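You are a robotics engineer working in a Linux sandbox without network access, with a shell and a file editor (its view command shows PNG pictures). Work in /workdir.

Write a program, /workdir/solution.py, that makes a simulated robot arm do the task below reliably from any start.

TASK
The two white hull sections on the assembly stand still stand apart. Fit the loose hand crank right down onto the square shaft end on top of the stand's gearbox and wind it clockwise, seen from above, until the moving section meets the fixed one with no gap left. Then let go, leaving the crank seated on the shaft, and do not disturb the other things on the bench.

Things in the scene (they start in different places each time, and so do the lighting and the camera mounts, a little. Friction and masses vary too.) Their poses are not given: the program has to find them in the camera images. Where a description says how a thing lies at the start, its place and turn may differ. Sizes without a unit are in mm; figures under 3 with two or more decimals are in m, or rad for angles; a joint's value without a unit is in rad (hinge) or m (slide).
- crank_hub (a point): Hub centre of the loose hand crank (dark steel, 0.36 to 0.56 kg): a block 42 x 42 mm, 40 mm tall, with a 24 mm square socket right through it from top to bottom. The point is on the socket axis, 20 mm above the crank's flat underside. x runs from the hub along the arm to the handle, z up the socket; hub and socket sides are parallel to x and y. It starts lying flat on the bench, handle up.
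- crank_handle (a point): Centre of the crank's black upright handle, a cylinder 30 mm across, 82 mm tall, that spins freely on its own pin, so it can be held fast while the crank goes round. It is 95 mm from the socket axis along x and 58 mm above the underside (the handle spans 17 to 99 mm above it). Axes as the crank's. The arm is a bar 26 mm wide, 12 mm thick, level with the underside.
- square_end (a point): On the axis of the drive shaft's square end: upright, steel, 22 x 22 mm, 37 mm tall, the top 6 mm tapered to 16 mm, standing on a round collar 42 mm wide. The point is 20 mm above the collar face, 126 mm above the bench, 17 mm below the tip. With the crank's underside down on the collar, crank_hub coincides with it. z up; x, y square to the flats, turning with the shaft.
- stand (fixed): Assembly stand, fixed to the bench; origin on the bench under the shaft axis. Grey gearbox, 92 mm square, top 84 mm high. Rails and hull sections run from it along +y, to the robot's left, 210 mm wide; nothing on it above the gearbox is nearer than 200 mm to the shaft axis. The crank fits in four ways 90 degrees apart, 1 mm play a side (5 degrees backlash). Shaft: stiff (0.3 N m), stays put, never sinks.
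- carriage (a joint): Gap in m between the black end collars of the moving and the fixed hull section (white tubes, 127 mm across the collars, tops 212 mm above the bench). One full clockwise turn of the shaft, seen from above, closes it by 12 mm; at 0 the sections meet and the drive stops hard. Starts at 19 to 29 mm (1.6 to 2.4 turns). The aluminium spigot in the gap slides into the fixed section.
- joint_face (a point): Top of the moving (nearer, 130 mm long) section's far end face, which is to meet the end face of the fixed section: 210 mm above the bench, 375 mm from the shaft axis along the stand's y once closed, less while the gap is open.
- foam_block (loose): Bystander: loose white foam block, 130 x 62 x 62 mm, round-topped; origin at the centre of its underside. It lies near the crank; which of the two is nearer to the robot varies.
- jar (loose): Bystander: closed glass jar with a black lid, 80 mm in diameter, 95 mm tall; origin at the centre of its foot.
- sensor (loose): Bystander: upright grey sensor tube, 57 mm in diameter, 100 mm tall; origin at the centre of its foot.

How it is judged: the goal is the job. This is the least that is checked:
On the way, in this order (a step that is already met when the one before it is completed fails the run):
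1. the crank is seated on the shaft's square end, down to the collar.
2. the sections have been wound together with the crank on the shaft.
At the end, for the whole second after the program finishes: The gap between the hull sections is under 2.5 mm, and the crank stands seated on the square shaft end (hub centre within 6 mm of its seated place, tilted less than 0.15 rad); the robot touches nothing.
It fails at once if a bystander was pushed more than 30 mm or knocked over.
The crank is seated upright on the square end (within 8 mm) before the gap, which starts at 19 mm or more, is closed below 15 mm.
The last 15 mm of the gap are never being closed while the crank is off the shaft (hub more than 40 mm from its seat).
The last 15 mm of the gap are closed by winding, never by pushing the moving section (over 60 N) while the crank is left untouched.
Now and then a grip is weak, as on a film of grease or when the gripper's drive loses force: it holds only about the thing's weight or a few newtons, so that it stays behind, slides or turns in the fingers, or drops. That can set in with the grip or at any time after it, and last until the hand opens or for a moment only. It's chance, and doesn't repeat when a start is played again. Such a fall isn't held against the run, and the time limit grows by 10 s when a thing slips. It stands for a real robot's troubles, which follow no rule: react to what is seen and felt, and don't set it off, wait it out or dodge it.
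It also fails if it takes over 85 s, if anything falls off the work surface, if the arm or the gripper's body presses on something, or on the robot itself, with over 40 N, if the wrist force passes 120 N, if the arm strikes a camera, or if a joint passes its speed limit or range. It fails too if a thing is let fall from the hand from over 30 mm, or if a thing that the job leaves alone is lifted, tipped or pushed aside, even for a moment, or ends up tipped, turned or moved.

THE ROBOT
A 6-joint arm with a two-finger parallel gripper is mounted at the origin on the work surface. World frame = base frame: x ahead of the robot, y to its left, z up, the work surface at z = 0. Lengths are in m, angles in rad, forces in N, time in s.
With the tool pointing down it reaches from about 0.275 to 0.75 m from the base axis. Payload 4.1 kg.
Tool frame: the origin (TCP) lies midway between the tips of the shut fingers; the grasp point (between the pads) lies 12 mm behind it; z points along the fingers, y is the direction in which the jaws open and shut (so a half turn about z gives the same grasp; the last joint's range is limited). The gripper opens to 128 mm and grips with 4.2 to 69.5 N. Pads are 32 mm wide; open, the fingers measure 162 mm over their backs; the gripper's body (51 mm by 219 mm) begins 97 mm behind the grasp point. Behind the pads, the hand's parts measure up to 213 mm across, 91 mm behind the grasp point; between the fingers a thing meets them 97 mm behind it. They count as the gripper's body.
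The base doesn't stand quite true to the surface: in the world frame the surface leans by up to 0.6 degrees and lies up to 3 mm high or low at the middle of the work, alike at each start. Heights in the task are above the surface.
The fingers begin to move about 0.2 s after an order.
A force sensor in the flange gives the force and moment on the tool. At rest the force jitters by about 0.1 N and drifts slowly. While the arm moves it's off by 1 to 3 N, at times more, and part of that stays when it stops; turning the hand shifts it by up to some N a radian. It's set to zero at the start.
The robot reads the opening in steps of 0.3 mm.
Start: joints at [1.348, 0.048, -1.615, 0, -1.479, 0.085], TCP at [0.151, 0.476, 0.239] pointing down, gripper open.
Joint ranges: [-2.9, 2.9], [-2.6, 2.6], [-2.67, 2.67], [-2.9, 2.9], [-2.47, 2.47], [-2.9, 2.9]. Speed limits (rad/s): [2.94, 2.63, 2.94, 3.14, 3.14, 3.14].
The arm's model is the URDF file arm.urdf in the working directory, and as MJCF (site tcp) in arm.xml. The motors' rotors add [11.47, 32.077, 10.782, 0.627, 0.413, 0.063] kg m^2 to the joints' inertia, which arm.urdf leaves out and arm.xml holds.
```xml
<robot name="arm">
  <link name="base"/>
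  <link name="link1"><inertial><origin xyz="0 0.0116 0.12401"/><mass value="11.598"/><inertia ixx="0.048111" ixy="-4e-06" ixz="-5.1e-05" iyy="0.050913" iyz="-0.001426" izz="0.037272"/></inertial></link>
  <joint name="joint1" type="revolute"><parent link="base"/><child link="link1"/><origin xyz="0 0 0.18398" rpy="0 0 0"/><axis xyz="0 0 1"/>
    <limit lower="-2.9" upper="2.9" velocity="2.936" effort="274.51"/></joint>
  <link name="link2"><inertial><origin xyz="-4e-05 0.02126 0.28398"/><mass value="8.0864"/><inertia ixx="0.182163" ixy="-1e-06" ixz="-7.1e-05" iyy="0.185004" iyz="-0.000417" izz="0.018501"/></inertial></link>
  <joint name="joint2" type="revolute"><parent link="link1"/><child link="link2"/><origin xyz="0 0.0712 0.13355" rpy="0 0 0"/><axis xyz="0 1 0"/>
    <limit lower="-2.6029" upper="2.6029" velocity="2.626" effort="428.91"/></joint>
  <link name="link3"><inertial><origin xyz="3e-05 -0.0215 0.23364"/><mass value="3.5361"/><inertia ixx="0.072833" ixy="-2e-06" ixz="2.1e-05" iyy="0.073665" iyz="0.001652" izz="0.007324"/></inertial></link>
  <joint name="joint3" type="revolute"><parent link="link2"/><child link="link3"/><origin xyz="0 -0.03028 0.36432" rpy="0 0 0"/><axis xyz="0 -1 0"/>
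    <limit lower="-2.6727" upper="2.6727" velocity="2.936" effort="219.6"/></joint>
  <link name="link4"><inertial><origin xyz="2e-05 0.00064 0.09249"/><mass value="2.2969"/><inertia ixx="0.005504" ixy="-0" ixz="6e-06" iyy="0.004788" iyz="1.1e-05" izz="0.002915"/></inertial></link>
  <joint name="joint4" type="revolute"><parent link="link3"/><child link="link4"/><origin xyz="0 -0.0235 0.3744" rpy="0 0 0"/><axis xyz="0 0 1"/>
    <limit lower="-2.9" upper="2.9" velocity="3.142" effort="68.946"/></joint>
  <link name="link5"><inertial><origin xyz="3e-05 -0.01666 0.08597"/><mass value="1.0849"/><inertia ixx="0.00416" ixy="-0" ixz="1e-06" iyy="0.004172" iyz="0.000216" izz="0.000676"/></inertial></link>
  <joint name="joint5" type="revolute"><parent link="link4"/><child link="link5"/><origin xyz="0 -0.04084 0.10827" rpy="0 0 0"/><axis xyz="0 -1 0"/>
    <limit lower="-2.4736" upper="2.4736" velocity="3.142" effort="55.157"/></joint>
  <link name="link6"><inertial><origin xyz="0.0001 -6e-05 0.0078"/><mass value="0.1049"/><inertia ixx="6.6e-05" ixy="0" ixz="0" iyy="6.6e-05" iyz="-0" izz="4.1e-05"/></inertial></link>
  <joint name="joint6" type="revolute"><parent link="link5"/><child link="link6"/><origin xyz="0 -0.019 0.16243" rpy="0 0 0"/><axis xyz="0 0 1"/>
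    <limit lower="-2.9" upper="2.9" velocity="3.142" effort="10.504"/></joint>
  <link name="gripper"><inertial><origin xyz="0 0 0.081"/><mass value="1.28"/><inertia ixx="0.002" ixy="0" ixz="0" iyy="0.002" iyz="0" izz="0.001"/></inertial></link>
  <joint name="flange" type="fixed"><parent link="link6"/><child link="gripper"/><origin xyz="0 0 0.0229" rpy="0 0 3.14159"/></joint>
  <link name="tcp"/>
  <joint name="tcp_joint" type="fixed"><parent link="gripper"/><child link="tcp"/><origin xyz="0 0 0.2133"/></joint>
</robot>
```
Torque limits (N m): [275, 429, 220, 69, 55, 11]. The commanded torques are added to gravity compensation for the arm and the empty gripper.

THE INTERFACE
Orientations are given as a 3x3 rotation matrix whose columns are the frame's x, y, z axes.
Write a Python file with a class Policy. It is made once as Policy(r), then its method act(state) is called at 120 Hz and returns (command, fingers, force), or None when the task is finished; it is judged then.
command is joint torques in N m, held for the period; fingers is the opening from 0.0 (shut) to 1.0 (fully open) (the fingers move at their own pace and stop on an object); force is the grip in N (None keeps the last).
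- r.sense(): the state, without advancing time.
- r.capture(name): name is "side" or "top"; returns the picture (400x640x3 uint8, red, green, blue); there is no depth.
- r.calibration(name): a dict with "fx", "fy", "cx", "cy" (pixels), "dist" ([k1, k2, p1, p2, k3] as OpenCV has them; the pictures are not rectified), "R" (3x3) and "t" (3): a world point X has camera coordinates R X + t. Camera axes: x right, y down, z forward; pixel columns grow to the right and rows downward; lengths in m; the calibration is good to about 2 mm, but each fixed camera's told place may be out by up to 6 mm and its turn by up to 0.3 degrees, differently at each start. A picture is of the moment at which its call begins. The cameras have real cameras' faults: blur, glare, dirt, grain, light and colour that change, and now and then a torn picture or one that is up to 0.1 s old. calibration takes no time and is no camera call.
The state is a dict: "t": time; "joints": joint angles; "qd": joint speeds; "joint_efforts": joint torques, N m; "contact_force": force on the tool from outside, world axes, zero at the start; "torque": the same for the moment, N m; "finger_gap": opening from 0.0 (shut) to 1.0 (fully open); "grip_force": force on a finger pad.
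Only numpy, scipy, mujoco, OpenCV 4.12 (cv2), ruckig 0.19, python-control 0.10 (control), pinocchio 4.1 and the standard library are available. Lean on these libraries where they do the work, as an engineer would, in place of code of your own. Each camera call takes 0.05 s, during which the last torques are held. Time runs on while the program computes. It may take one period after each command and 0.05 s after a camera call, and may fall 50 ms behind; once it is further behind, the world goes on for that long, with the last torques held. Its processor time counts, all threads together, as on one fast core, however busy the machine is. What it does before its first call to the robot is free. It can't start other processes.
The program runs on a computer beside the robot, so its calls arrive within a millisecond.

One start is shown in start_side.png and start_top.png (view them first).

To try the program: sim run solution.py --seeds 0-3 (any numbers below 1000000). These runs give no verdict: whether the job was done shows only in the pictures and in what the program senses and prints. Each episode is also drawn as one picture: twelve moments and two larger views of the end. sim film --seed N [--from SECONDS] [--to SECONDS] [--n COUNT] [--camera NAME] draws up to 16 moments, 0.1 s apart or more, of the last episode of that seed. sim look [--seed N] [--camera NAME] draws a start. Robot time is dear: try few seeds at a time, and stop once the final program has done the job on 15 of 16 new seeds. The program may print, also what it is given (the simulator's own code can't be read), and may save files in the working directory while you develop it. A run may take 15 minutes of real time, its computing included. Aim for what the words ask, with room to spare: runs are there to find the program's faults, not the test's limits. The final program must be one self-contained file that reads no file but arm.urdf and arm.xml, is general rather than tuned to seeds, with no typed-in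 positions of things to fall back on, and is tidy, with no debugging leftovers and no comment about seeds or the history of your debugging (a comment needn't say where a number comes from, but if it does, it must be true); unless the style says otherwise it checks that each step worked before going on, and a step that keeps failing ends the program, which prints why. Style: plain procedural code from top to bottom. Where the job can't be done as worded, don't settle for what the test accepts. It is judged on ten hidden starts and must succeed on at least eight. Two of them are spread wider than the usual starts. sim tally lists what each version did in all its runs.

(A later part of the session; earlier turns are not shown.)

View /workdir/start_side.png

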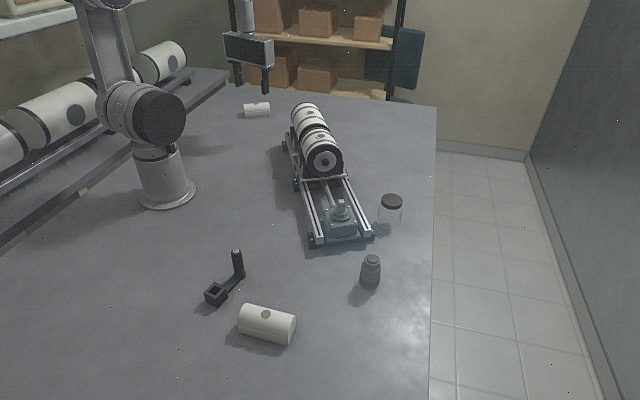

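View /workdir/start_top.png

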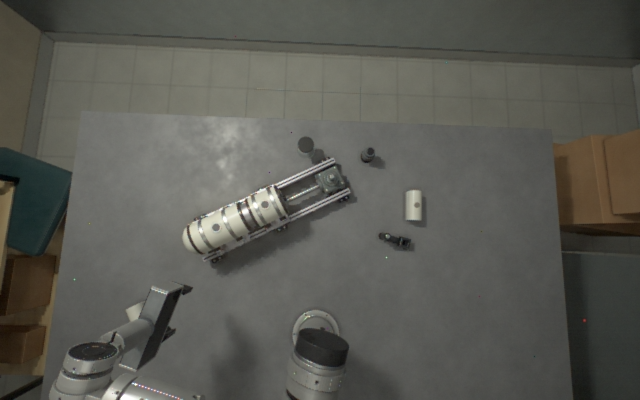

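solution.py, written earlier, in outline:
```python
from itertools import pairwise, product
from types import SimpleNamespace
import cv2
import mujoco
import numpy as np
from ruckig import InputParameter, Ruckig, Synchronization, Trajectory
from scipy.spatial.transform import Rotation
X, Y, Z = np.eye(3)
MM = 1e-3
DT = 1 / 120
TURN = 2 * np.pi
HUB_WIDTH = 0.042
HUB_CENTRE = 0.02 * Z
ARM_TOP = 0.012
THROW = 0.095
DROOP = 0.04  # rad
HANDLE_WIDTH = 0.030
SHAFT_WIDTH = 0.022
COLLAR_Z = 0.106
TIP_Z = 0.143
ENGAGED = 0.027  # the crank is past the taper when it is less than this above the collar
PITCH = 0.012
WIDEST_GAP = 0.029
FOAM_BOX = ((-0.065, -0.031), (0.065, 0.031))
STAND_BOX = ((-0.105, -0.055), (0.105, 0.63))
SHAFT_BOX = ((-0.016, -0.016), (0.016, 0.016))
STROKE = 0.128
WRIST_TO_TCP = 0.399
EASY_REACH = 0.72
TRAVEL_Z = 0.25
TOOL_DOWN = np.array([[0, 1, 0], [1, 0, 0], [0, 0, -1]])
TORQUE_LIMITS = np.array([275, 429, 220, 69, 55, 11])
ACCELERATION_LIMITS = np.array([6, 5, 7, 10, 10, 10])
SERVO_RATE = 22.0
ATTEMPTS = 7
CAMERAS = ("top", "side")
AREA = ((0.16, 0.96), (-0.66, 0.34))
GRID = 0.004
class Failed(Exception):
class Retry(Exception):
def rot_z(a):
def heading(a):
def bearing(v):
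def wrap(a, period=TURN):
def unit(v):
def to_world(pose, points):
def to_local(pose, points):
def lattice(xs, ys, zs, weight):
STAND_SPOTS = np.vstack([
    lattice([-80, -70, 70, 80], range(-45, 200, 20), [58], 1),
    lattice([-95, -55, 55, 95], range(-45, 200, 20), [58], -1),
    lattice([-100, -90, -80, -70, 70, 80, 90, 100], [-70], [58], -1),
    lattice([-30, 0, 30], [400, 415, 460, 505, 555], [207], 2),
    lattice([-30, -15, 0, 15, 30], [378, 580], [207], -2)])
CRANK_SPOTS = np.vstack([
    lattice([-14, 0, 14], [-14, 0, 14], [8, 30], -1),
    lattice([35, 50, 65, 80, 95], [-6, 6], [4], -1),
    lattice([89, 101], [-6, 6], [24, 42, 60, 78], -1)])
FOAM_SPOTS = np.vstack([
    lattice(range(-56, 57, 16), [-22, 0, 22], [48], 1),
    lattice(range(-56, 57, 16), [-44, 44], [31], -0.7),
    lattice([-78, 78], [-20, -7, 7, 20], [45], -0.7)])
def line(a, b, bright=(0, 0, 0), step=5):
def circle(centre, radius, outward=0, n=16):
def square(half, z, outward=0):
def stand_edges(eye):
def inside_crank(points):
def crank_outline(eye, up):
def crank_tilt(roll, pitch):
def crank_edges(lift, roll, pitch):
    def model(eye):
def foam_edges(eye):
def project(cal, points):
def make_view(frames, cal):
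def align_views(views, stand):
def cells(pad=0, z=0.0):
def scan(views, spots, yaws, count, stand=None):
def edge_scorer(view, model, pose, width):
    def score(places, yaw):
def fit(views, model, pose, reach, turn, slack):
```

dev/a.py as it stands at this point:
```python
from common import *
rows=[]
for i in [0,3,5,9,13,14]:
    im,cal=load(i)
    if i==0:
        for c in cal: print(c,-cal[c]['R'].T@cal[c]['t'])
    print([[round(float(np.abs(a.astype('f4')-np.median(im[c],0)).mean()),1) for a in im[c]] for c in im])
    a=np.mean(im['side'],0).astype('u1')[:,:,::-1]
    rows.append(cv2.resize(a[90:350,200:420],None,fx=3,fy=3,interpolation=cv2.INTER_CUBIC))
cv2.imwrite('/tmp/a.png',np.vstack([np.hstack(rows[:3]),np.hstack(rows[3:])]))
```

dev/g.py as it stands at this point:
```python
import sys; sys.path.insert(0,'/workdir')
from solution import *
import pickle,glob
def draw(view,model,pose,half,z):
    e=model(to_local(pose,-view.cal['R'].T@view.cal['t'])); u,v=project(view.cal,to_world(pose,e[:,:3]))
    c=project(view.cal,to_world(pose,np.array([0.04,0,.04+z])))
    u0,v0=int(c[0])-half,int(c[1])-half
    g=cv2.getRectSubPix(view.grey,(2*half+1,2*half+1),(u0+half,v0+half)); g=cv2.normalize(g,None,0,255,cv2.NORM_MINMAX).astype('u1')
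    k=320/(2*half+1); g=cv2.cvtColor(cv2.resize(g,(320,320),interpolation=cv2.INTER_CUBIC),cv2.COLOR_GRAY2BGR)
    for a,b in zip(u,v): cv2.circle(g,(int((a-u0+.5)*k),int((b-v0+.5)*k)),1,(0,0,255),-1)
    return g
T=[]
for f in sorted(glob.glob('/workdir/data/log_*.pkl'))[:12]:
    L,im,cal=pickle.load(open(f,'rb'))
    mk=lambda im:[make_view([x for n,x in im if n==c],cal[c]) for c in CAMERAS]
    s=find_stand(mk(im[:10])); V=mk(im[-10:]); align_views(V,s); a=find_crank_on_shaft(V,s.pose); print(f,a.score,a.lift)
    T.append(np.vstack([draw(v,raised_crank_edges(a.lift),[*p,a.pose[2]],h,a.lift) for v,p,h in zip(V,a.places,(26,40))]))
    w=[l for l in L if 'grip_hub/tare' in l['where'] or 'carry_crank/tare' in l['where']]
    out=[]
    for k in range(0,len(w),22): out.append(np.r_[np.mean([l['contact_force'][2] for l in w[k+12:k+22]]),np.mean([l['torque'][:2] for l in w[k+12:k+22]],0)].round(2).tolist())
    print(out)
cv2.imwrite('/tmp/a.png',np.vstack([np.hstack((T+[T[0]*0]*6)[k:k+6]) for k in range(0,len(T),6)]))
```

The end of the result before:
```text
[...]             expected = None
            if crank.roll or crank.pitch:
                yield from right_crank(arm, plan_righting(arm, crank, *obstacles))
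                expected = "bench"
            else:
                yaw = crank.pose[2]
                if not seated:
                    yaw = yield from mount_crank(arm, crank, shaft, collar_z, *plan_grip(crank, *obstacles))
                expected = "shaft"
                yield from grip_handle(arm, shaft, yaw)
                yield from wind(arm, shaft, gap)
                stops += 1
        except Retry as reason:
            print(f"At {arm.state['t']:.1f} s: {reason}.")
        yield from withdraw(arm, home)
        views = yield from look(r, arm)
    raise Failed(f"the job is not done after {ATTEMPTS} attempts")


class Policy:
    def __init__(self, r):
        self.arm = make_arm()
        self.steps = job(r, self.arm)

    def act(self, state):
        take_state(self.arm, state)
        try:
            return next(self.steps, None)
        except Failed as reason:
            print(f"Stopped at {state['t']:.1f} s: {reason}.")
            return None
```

```bash
cd /workdir; python - <<'E'
import solution as S, numpy as np
from types import SimpleNamespace
rng=np.random.default_rng(0); worst=0; err=0
def tick(arm): arm.P.append(arm.goal.copy()); yield 0
S.tick=tick
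for i in range(6000):
    a=np.array([rng.uniform(.2,.7),rng.uniform(-.5,.5),rng.uniform(0,.25),rng.uniform(-4,4),rng.choice([0,.1])])
    d=rng.uniform(-1,1,5)*[.3,.3,.1,2,.2]*(rng.random(5)<.6)*10.**-rng.choice([0,0,0,2,4,8,16])
    arm=SimpleNamespace(goal=a.copy(),force=np.zeros(3),P=[a])
    try: list(S.move(arm,a+d,rng.choice([.1,.4,.55])))
    except Exception as e: err+=1; print(d,repr(e)[:60]); continue
    P=np.array(arm.P)-a; assert np.abs(P[-1]-d).max()<1e-6
    n=np.linalg.norm(d[:3])
    if n>1e-3: worst=max(worst,np.linalg.norm(np.cross(P[:,:3],d[:3]/n),axis=1).max())
print(err,worst)
E
sim run solution.py --seeds 100-107
```

```text
0 0.009762608635031835
seed 100: ran (43.94 s, 1.82 s of it while the program computed)
  peaks (forces smoothed over 0.04 s; joint_speed as a share of its limit): {'wrist_N': 23.77, 'joint_speed': 0.59}
  printed:
    Done: the drive is at its stop, the gap measures -0.5 mm and the crank is seated.
seed 101: ran (42.93 s, 1.64 s of it while the program computed)
  peaks (forces smoothed over 0.04 s; joint_speed as a share of its limit): {'wrist_N': 22.12, 'joint_speed': 0.74}
  printed:
    Done: the drive is at its stop, the gap measures 0.0 mm and the crank is seated.
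seed 102: ran (42.67 s, 1.45 s of it while the program computed)
  peaks (forces smoothed over 0.04 s; joint_speed as a share of its limit): {'wrist_N': 22.84, 'joint_speed': 0.71}
  printed:
    Done: the drive is at its stop, the gap measures 0.0 mm and the crank is seated.
seed 103: ran (49.78 s, 3.83 s of it while the program computed)
  peaks (forces smoothed over 0.04 s; joint_speed as a share of its limit): {'wrist_N': 32.49, 'joint_speed': 0.59}
  printed:
    At 26.3 s: the crank is on the shaft, but it has stuck or has slid in the fingers.
    Done: the drive is at its stop, the gap measures -0.3 mm and the crank is seated.
seed 104: ran (45.38 s, 2.23 s of it while the program computed)
  peaks (forces smoothed over 0.04 s; joint_speed as a share of its limit): {'wrist_N': 26.72, 'joint_speed': 0.62}
  printed:
    Done: the drive is at its stop, the gap measures -0.8 mm and the crank is seated.
seed 105: ran (56.55 s, 3.36 s of it while the program computed)
  peaks (forces smoothed over 0.04 s; joint_speed as a share of its limit): {'wrist_N': 23.78, 'joint_speed': 0.58}
  printed:
    At 19.9 s: the crank slipped.
    Done: the drive is at its stop, the gap measures 0.5 mm and the crank is seated.
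seed 106: ran (41.75 s, 1.58 s of it while the program computed)
  peaks (forces smoothed over 0.04 s; joint_speed as a share of its limit): {'wrist_N': 25.28, 'joint_speed': 0.58}
  printed:
    Done: the drive is at its stop, the gap measures 0.2 mm and the crank is seated.
seed 107: ran (43.25 s, 1.97 s of it while the program computed)
  peaks (forces smoothed over 0.04 s; joint_speed as a share of its limit): {'wrist_N': 23.21, 'joint_speed': 0.6}
  printed:
    Done: the drive is at its stop, the gap measures -0.5 mm and the crank is seated.
seed 100 drawn, picture: /workdir/pics/film_53_100.png
seed 101 drawn, picture: /workdir/pics/film_53_101.png
seed 102 drawn, picture: /workdir/pics/film_53_102.png
seed 103 drawn, picture: /workdir/pics/film_53_103.png
seed 104 drawn, picture: /workdir/pics/film_53_104.png
seed 105 drawn, picture: /workdir/pics/film_53_105.png
seed 106 drawn, picture: /workdir/pics/film_53_106.png
seed 107 drawn, picture: /workdir/pics/film_53_107.png
8 run
```

```bash
cd /workdir; sim run solution.py --seeds 108-115 | grep -v "^  printed"; sim film --seed 105 --from 17.5 --to 22 --n 12
```

View /workdir/pics/film_53_105.png

```text
seed 108: ran (41.24 s, 1.38 s of it while the program computed)
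  peaks (forces smoothed over 0.04 s; joint_speed as a share of its limit): {'wrist_N': 23.73, 'joint_speed': 0.6}
    Done: the drive is at its stop, the gap measures -0.8 mm and the crank is seated.
seed 109: ran (41.6 s, 1.78 s of it while the program computed)
  peaks (forces smoothed over 0.04 s; joint_speed as a share of its limit): {'wrist_N': 24.17, 'joint_speed': 0.61}
    Done: the drive is at its stop, the gap measures -1.0 mm and the crank is seated.
seed 110: ran (43.38 s, 1.56 s of it while the program computed)
  peaks (forces smoothed over 0.04 s; joint_speed as a share of its limit): {'wrist_N': 24.26, 'joint_speed': 0.58}
    Done: the drive is at its stop, the gap measures -0.5 mm and the crank is seated.
seed 111: ran (42.48 s, 0.92 s of it while the program computed)
  peaks (forces smoothed over 0.04 s; joint_speed as a share of its limit): {'wrist_N': 25.15, 'joint_speed': 0.65}
    Done: the drive is at its stop, the gap measures -0.5 mm and the crank is seated.
seed 112: ran (40.73 s, 1.28 s of it while the program computed)
  peaks (forces smoothed over 0.04 s; joint_speed as a share of its limit): {'wrist_N': 23.54, 'joint_speed': 0.68}
    Done: the drive is at its stop, the gap measures 1.0 mm and the crank is seated.
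seed 113: ran (52.84 s, 4.52 s of it while the program computed)
  peaks (forces smoothed over 0.04 s; joint_speed as a share of its limit): {'wrist_N': 24.72, 'joint_speed': 0.59}
    At 27.3 s: the crank is on the shaft, but it has stuck or has slid in the fingers.
    Done: the drive is at its stop, the gap measures 0.0 mm and the crank is seated.
seed 114: ran (43.23 s, 1.75 s of it while the program computed)
  peaks (forces smoothed over 0.04 s; joint_speed as a share of its limit): {'wrist_N': 23.08, 'joint_speed': 0.58}
    Done: the drive is at its stop, the gap measures 0.2 mm and the crank is seated.
seed 115: ran (43.81 s, 1.53 s of it while the program computed)
  peaks (forces smoothed over 0.04 s; joint_speed as a share of its limit): {'wrist_N': 25.67, 'joint_speed': 0.68}
    Done: the drive is at its stop, the gap measures -0.5 mm and the crank is seated.
seed 108 drawn, picture: /workdir/pics/film_61_108.png
seed 109 drawn, picture: /workdir/pics/film_61_109.png
seed 110 drawn, picture: /workdir/pics/film_61_110.png
seed 111 drawn, picture: /workdir/pics/film_61_111.png
seed 112 drawn, picture: /workdir/pics/film_61_112.png
seed 113 drawn, picture: /workdir/pics/film_61_113.png
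seed 114 drawn, picture: /workdir/pics/film_61_114.png
seed 115 drawn, picture: /workdir/pics/film_61_115.png
8 run
picture: /workdir/pics/part_1_105.png
```

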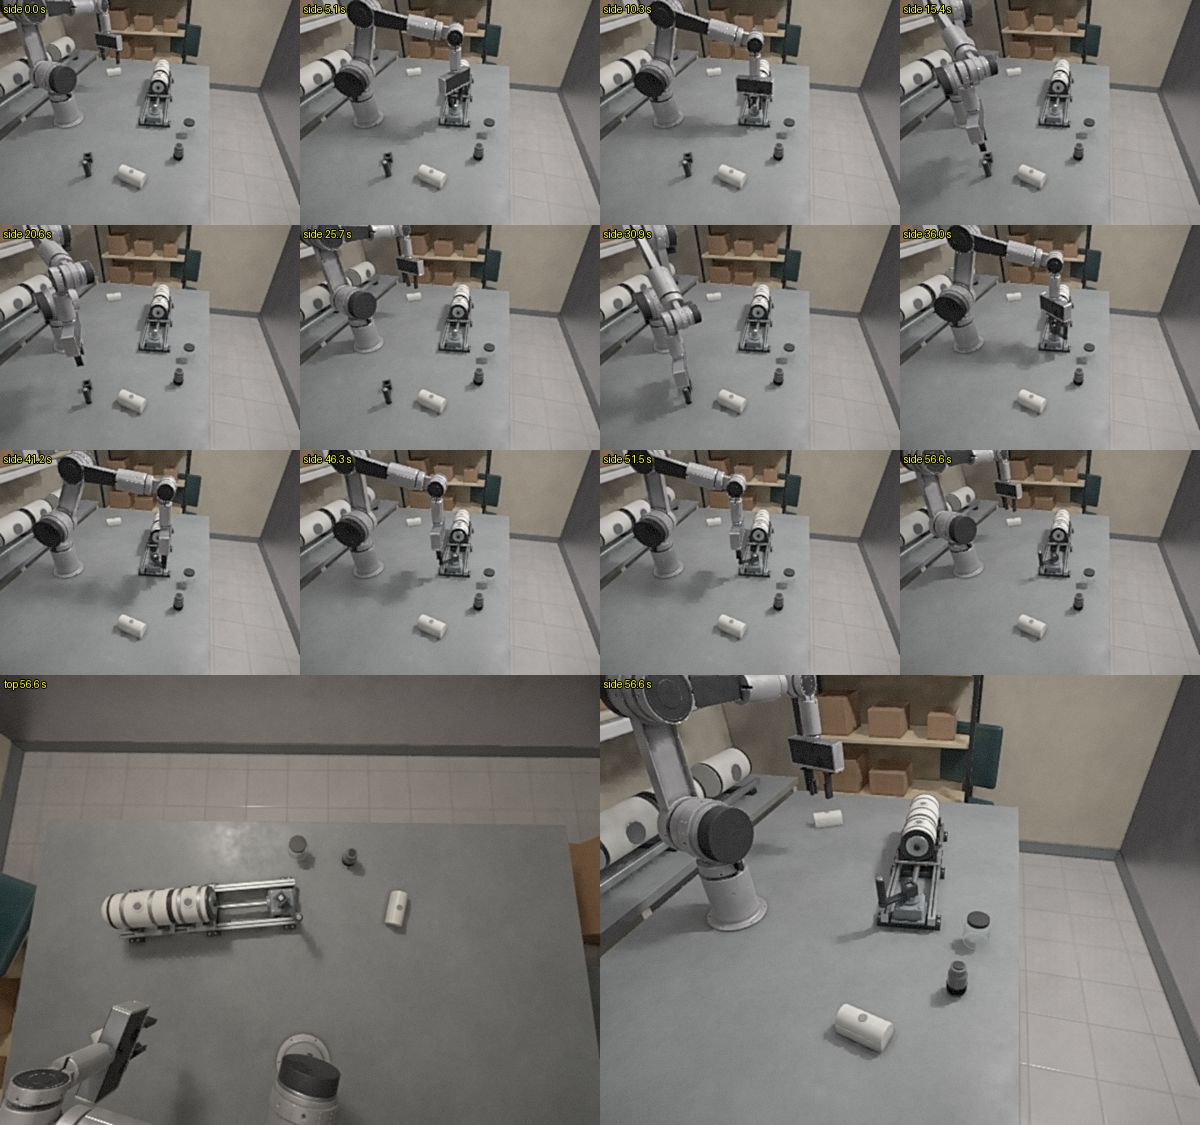

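```bash
cd /workdir; python - <<'E'
import cv2,glob,numpy as np,pickle
T=[];D=[]
for s in range(100,116):
    im=cv2.imread(glob.glob(f'pics/film_*_{s}.png')[0])
    t=cv2.resize(im[820:990,70:450],(475,212),interpolation=cv2.INTER_CUBIC); cv2.putText(t,str(s),(5,18),0,.6,(0,255,255),2)
    side=cv2.resize(im[830:990,830:1000],(237,212),interpolation=cv2.INTER_CUBIC)
    a,b=(cv2.cvtColor(x,cv2.COLOR_BGR2GRAY)[70:220,70:230] for x in(im[:225,:300],im[450:675,900:]))
    T.append(np.vstack([t,np.hstack([side,cv2.resize(np.dstack([b,b,a]),(238,212),interpolation=cv2.INTER_CUBIC)])]))
cv2.imwrite('/tmp/a.png',np.vstack([np.hstack(T[i*4:i*4+4]) for i in range(4)]))
from solution import *
for f in sorted(glob.glob('data/log_*.pkl')):
    L,im,cal=pickle.load(open(f,'rb')); P=[]; s=None
    for k in (0,-10):
        V=[make_view([x for n,x in im[k:][:10] if n==c],cal[c]) for c in CAMERAS]; s=s or find_stand(V); align_views(V,s); P.append(find_foam(V,s.pose).pose)
    d=P[1]-P[0]; print(f,(d[:2]*1e3).round(1),np.degrees(wrap(d[2],np.pi)).round(1))
E
sim tally; grep -nE "DBG|seed" solution.py; python -m pyflakes solution.py 2>&1 | head -3; wc -l solution.py
```

View /tmp/a.png

```text
data/log_118227.pkl [0. 0.] 0.0
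data/log_11849.pkl [-0.2  0. ] 0.5
data/log_120579.pkl [0. 0.] 0.0
data/log_150818.pkl [ 0.1 -0. ] 0.0
data/log_184151.pkl [-0.2 -0.3] -0.2
data/log_221299.pkl [ 0.2 -0.3] 0.3
data/log_240600.pkl [-0.1  0.2] 0.0
data/log_258747.pkl [ 0.  -0.4] 0.5
data/log_26172.pkl [-0.1  0. ] 0.4
data/log_281802.pkl [ 0.4 -2.1] 3.3
data/log_79246.pkl [0.1 0. ] 0.0
data/log_84422.pkl [-0.2  0. ] -0.5
data/log_87874.pkl [-0.  -0.3] 0.4
version 1, grab.py: 2 runs, on seeds 0-1; peak wrist force 0 N, highest fall 0 mm, largest shift of a thing to be left alone 0 mm
version 2, grab.py: 14 runs, on seeds 2-15; peak wrist force 0 N, highest fall 0 mm, largest shift of a thing to be left alone 0 mm
version 3, logged.py: 1 runs, on seeds 0; peak wrist force 24 N, highest fall 0 mm, largest shift of a thing to be left alone 0 mm
version 4, logged.py: 4 runs, on seeds 1-4; peak wrist force 154 N, highest fall 0 mm, largest shift of a thing to be left alone 0 mm
version 5, logged.py: 8 runs, on seeds 5-12; peak wrist force 26 N, highest fall 0 mm, largest shift of a thing to be left alone 0 mm
version 6, injected.py: 8 runs, on seeds 0-7; peak wrist force 26 N, highest fall 140 mm, largest shift of a thing to be left alone 0 mm
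version 7, injected.py: 5 runs, on seeds 0-2,8,12; peak wrist force 28 N, highest fall 145 mm, largest shift of a thing to be left alone 7 mm
version 8, injected.py: 3 runs, on seeds 1-2,12; peak wrist force 25 N, highest fall 136 mm, largest shift of a thing to be left alone 0 mm
version 9, solution.py as it stands: 16 runs, on seeds 100-115; peak wrist force 32 N, highest fall 50 mm, largest shift of a thing to be left alone 1 mm
922 solution.py
```

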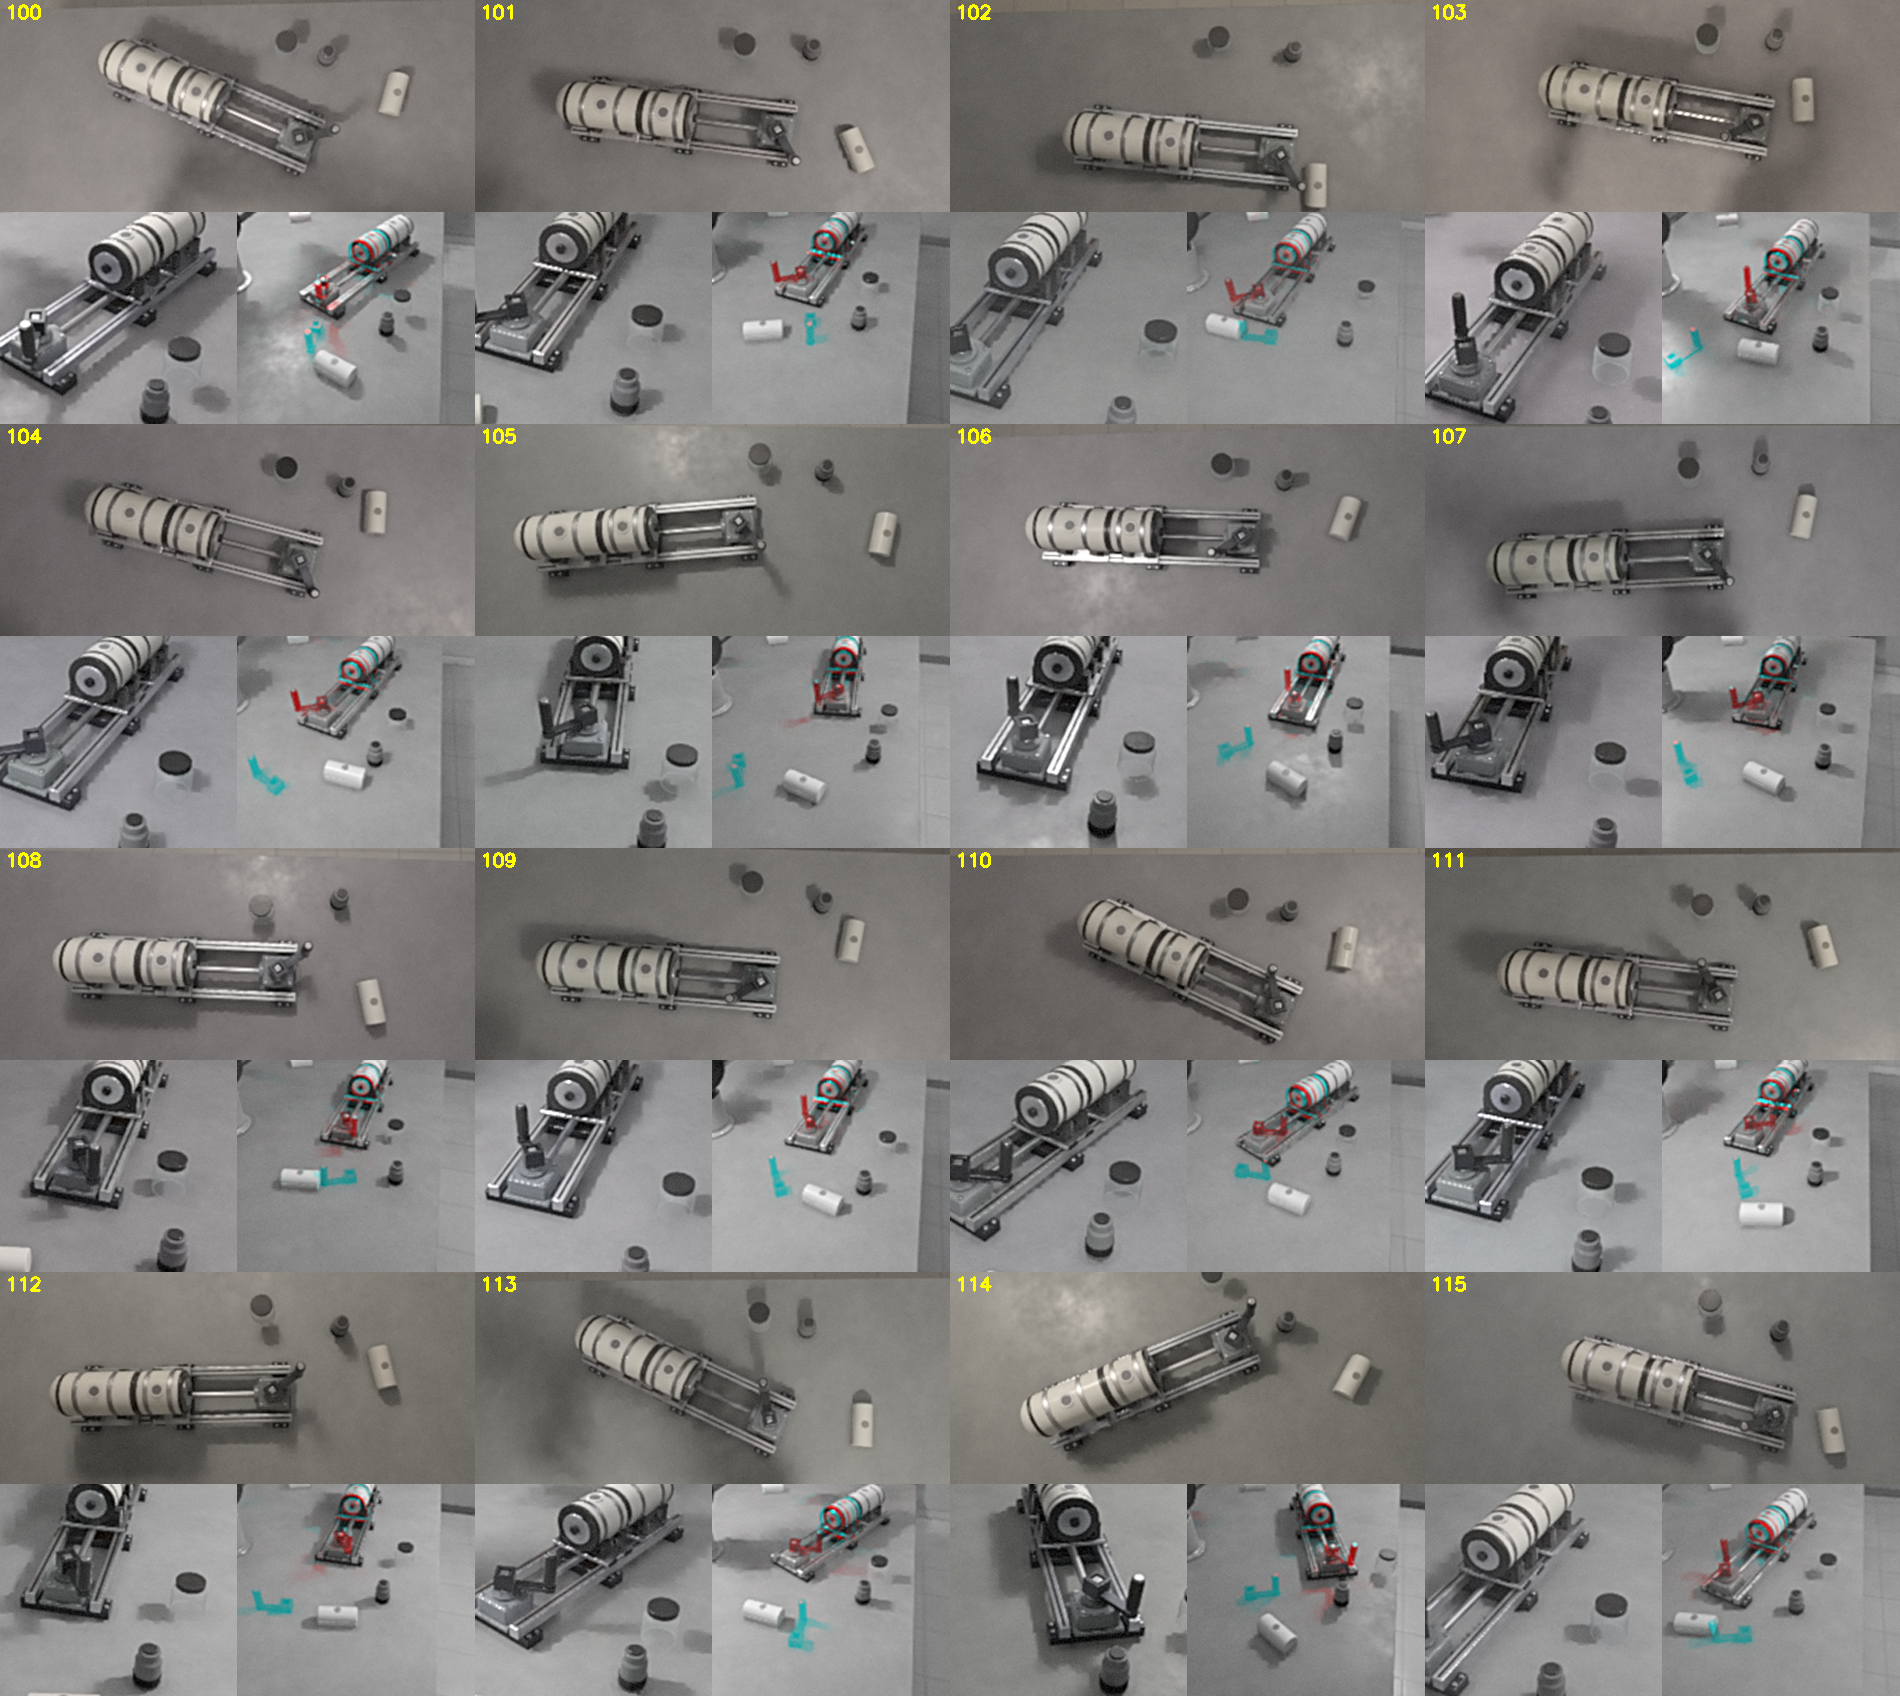

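View /workdir/pics/part_1_105.png

```bash
cd /workdir; mv grab.py logged.py injected.py dev/; rm -rf __pycache__; ls; sed -n 1,60p solution.py
```

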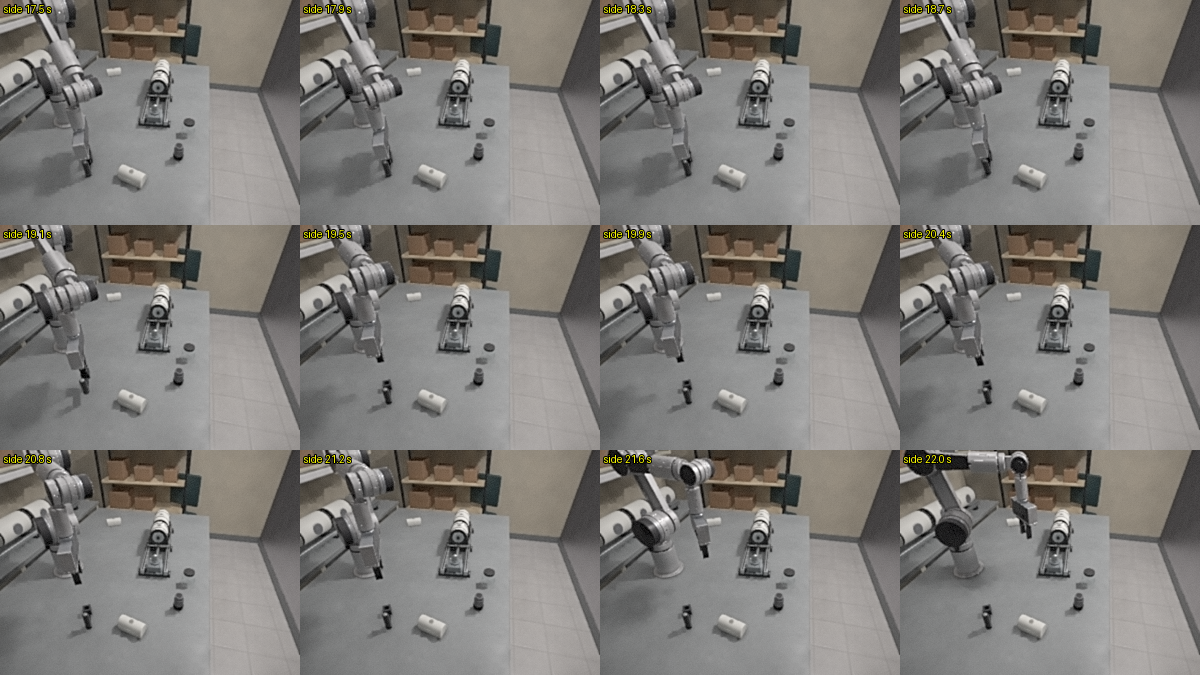

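```text
arm.urdf
arm.xml
data
dev
pics
solution.py
start_side.png
start_top.png
"""Fit the hand crank onto the stand's square shaft and wind the hull sections together.

The cameras give rough poses.  The fingers then caliper the shaft for its exact place and turn,
which also corrects the cameras.  The steps that move the robot are generators that yield one
command per control period; job() at the bottom runs them in order.
"""
from itertools import pairwise, product
from types import SimpleNamespace

import cv2
import mujoco
import numpy as np
from ruckig import InputParameter, Ruckig, Synchronization, Trajectory
from scipy.spatial.transform import Rotation

cv2.setNumThreads(1)

X, Y, Z = np.eye(3)
MM = 1e-3
DT = 1 / 120
TURN = 2 * np.pi

# The things, in m.
HUB_WIDTH = 0.042
HUB_CENTRE = 0.02 * Z
ARM_TOP = 0.012
THROW = 0.095
DROOP = 0.04  # rad
HANDLE_WIDTH = 0.030
SHAFT_WIDTH = 0.022
COLLAR_Z = 0.106
TIP_Z = 0.143
ENGAGED = 0.027  # the crank is past the taper when it is less than this above the collar
PITCH = 0.012
WIDEST_GAP = 0.029
FOAM_BOX = ((-0.065, -0.031), (0.065, 0.031))
STAND_BOX = ((-0.105, -0.055), (0.105, 0.63))
SHAFT_BOX = ((-0.016, -0.016), (0.016, 0.016))

# The robot.
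STROKE = 0.128
WRIST_TO_TCP = 0.399
EASY_REACH = 0.72
TRAVEL_Z = 0.25
TOOL_DOWN = np.array([[0, 1, 0], [1, 0, 0], [0, 0, -1]])
TORQUE_LIMITS = np.array([275, 429, 220, 69, 55, 11])
ACCELERATION_LIMITS = np.array([6, 5, 7, 10, 10, 10])
SERVO_RATE = 22.0
ATTEMPTS = 7

# The search: the part of the bench that is scanned, and the size of its cells.
CAMERAS = ("top", "side")
AREA = ((0.16, 0.96), (-0.66, 0.34))
GRID = 0.004


class Failed(Exception):
    """A step that cannot be made to work; it ends the program."""
```

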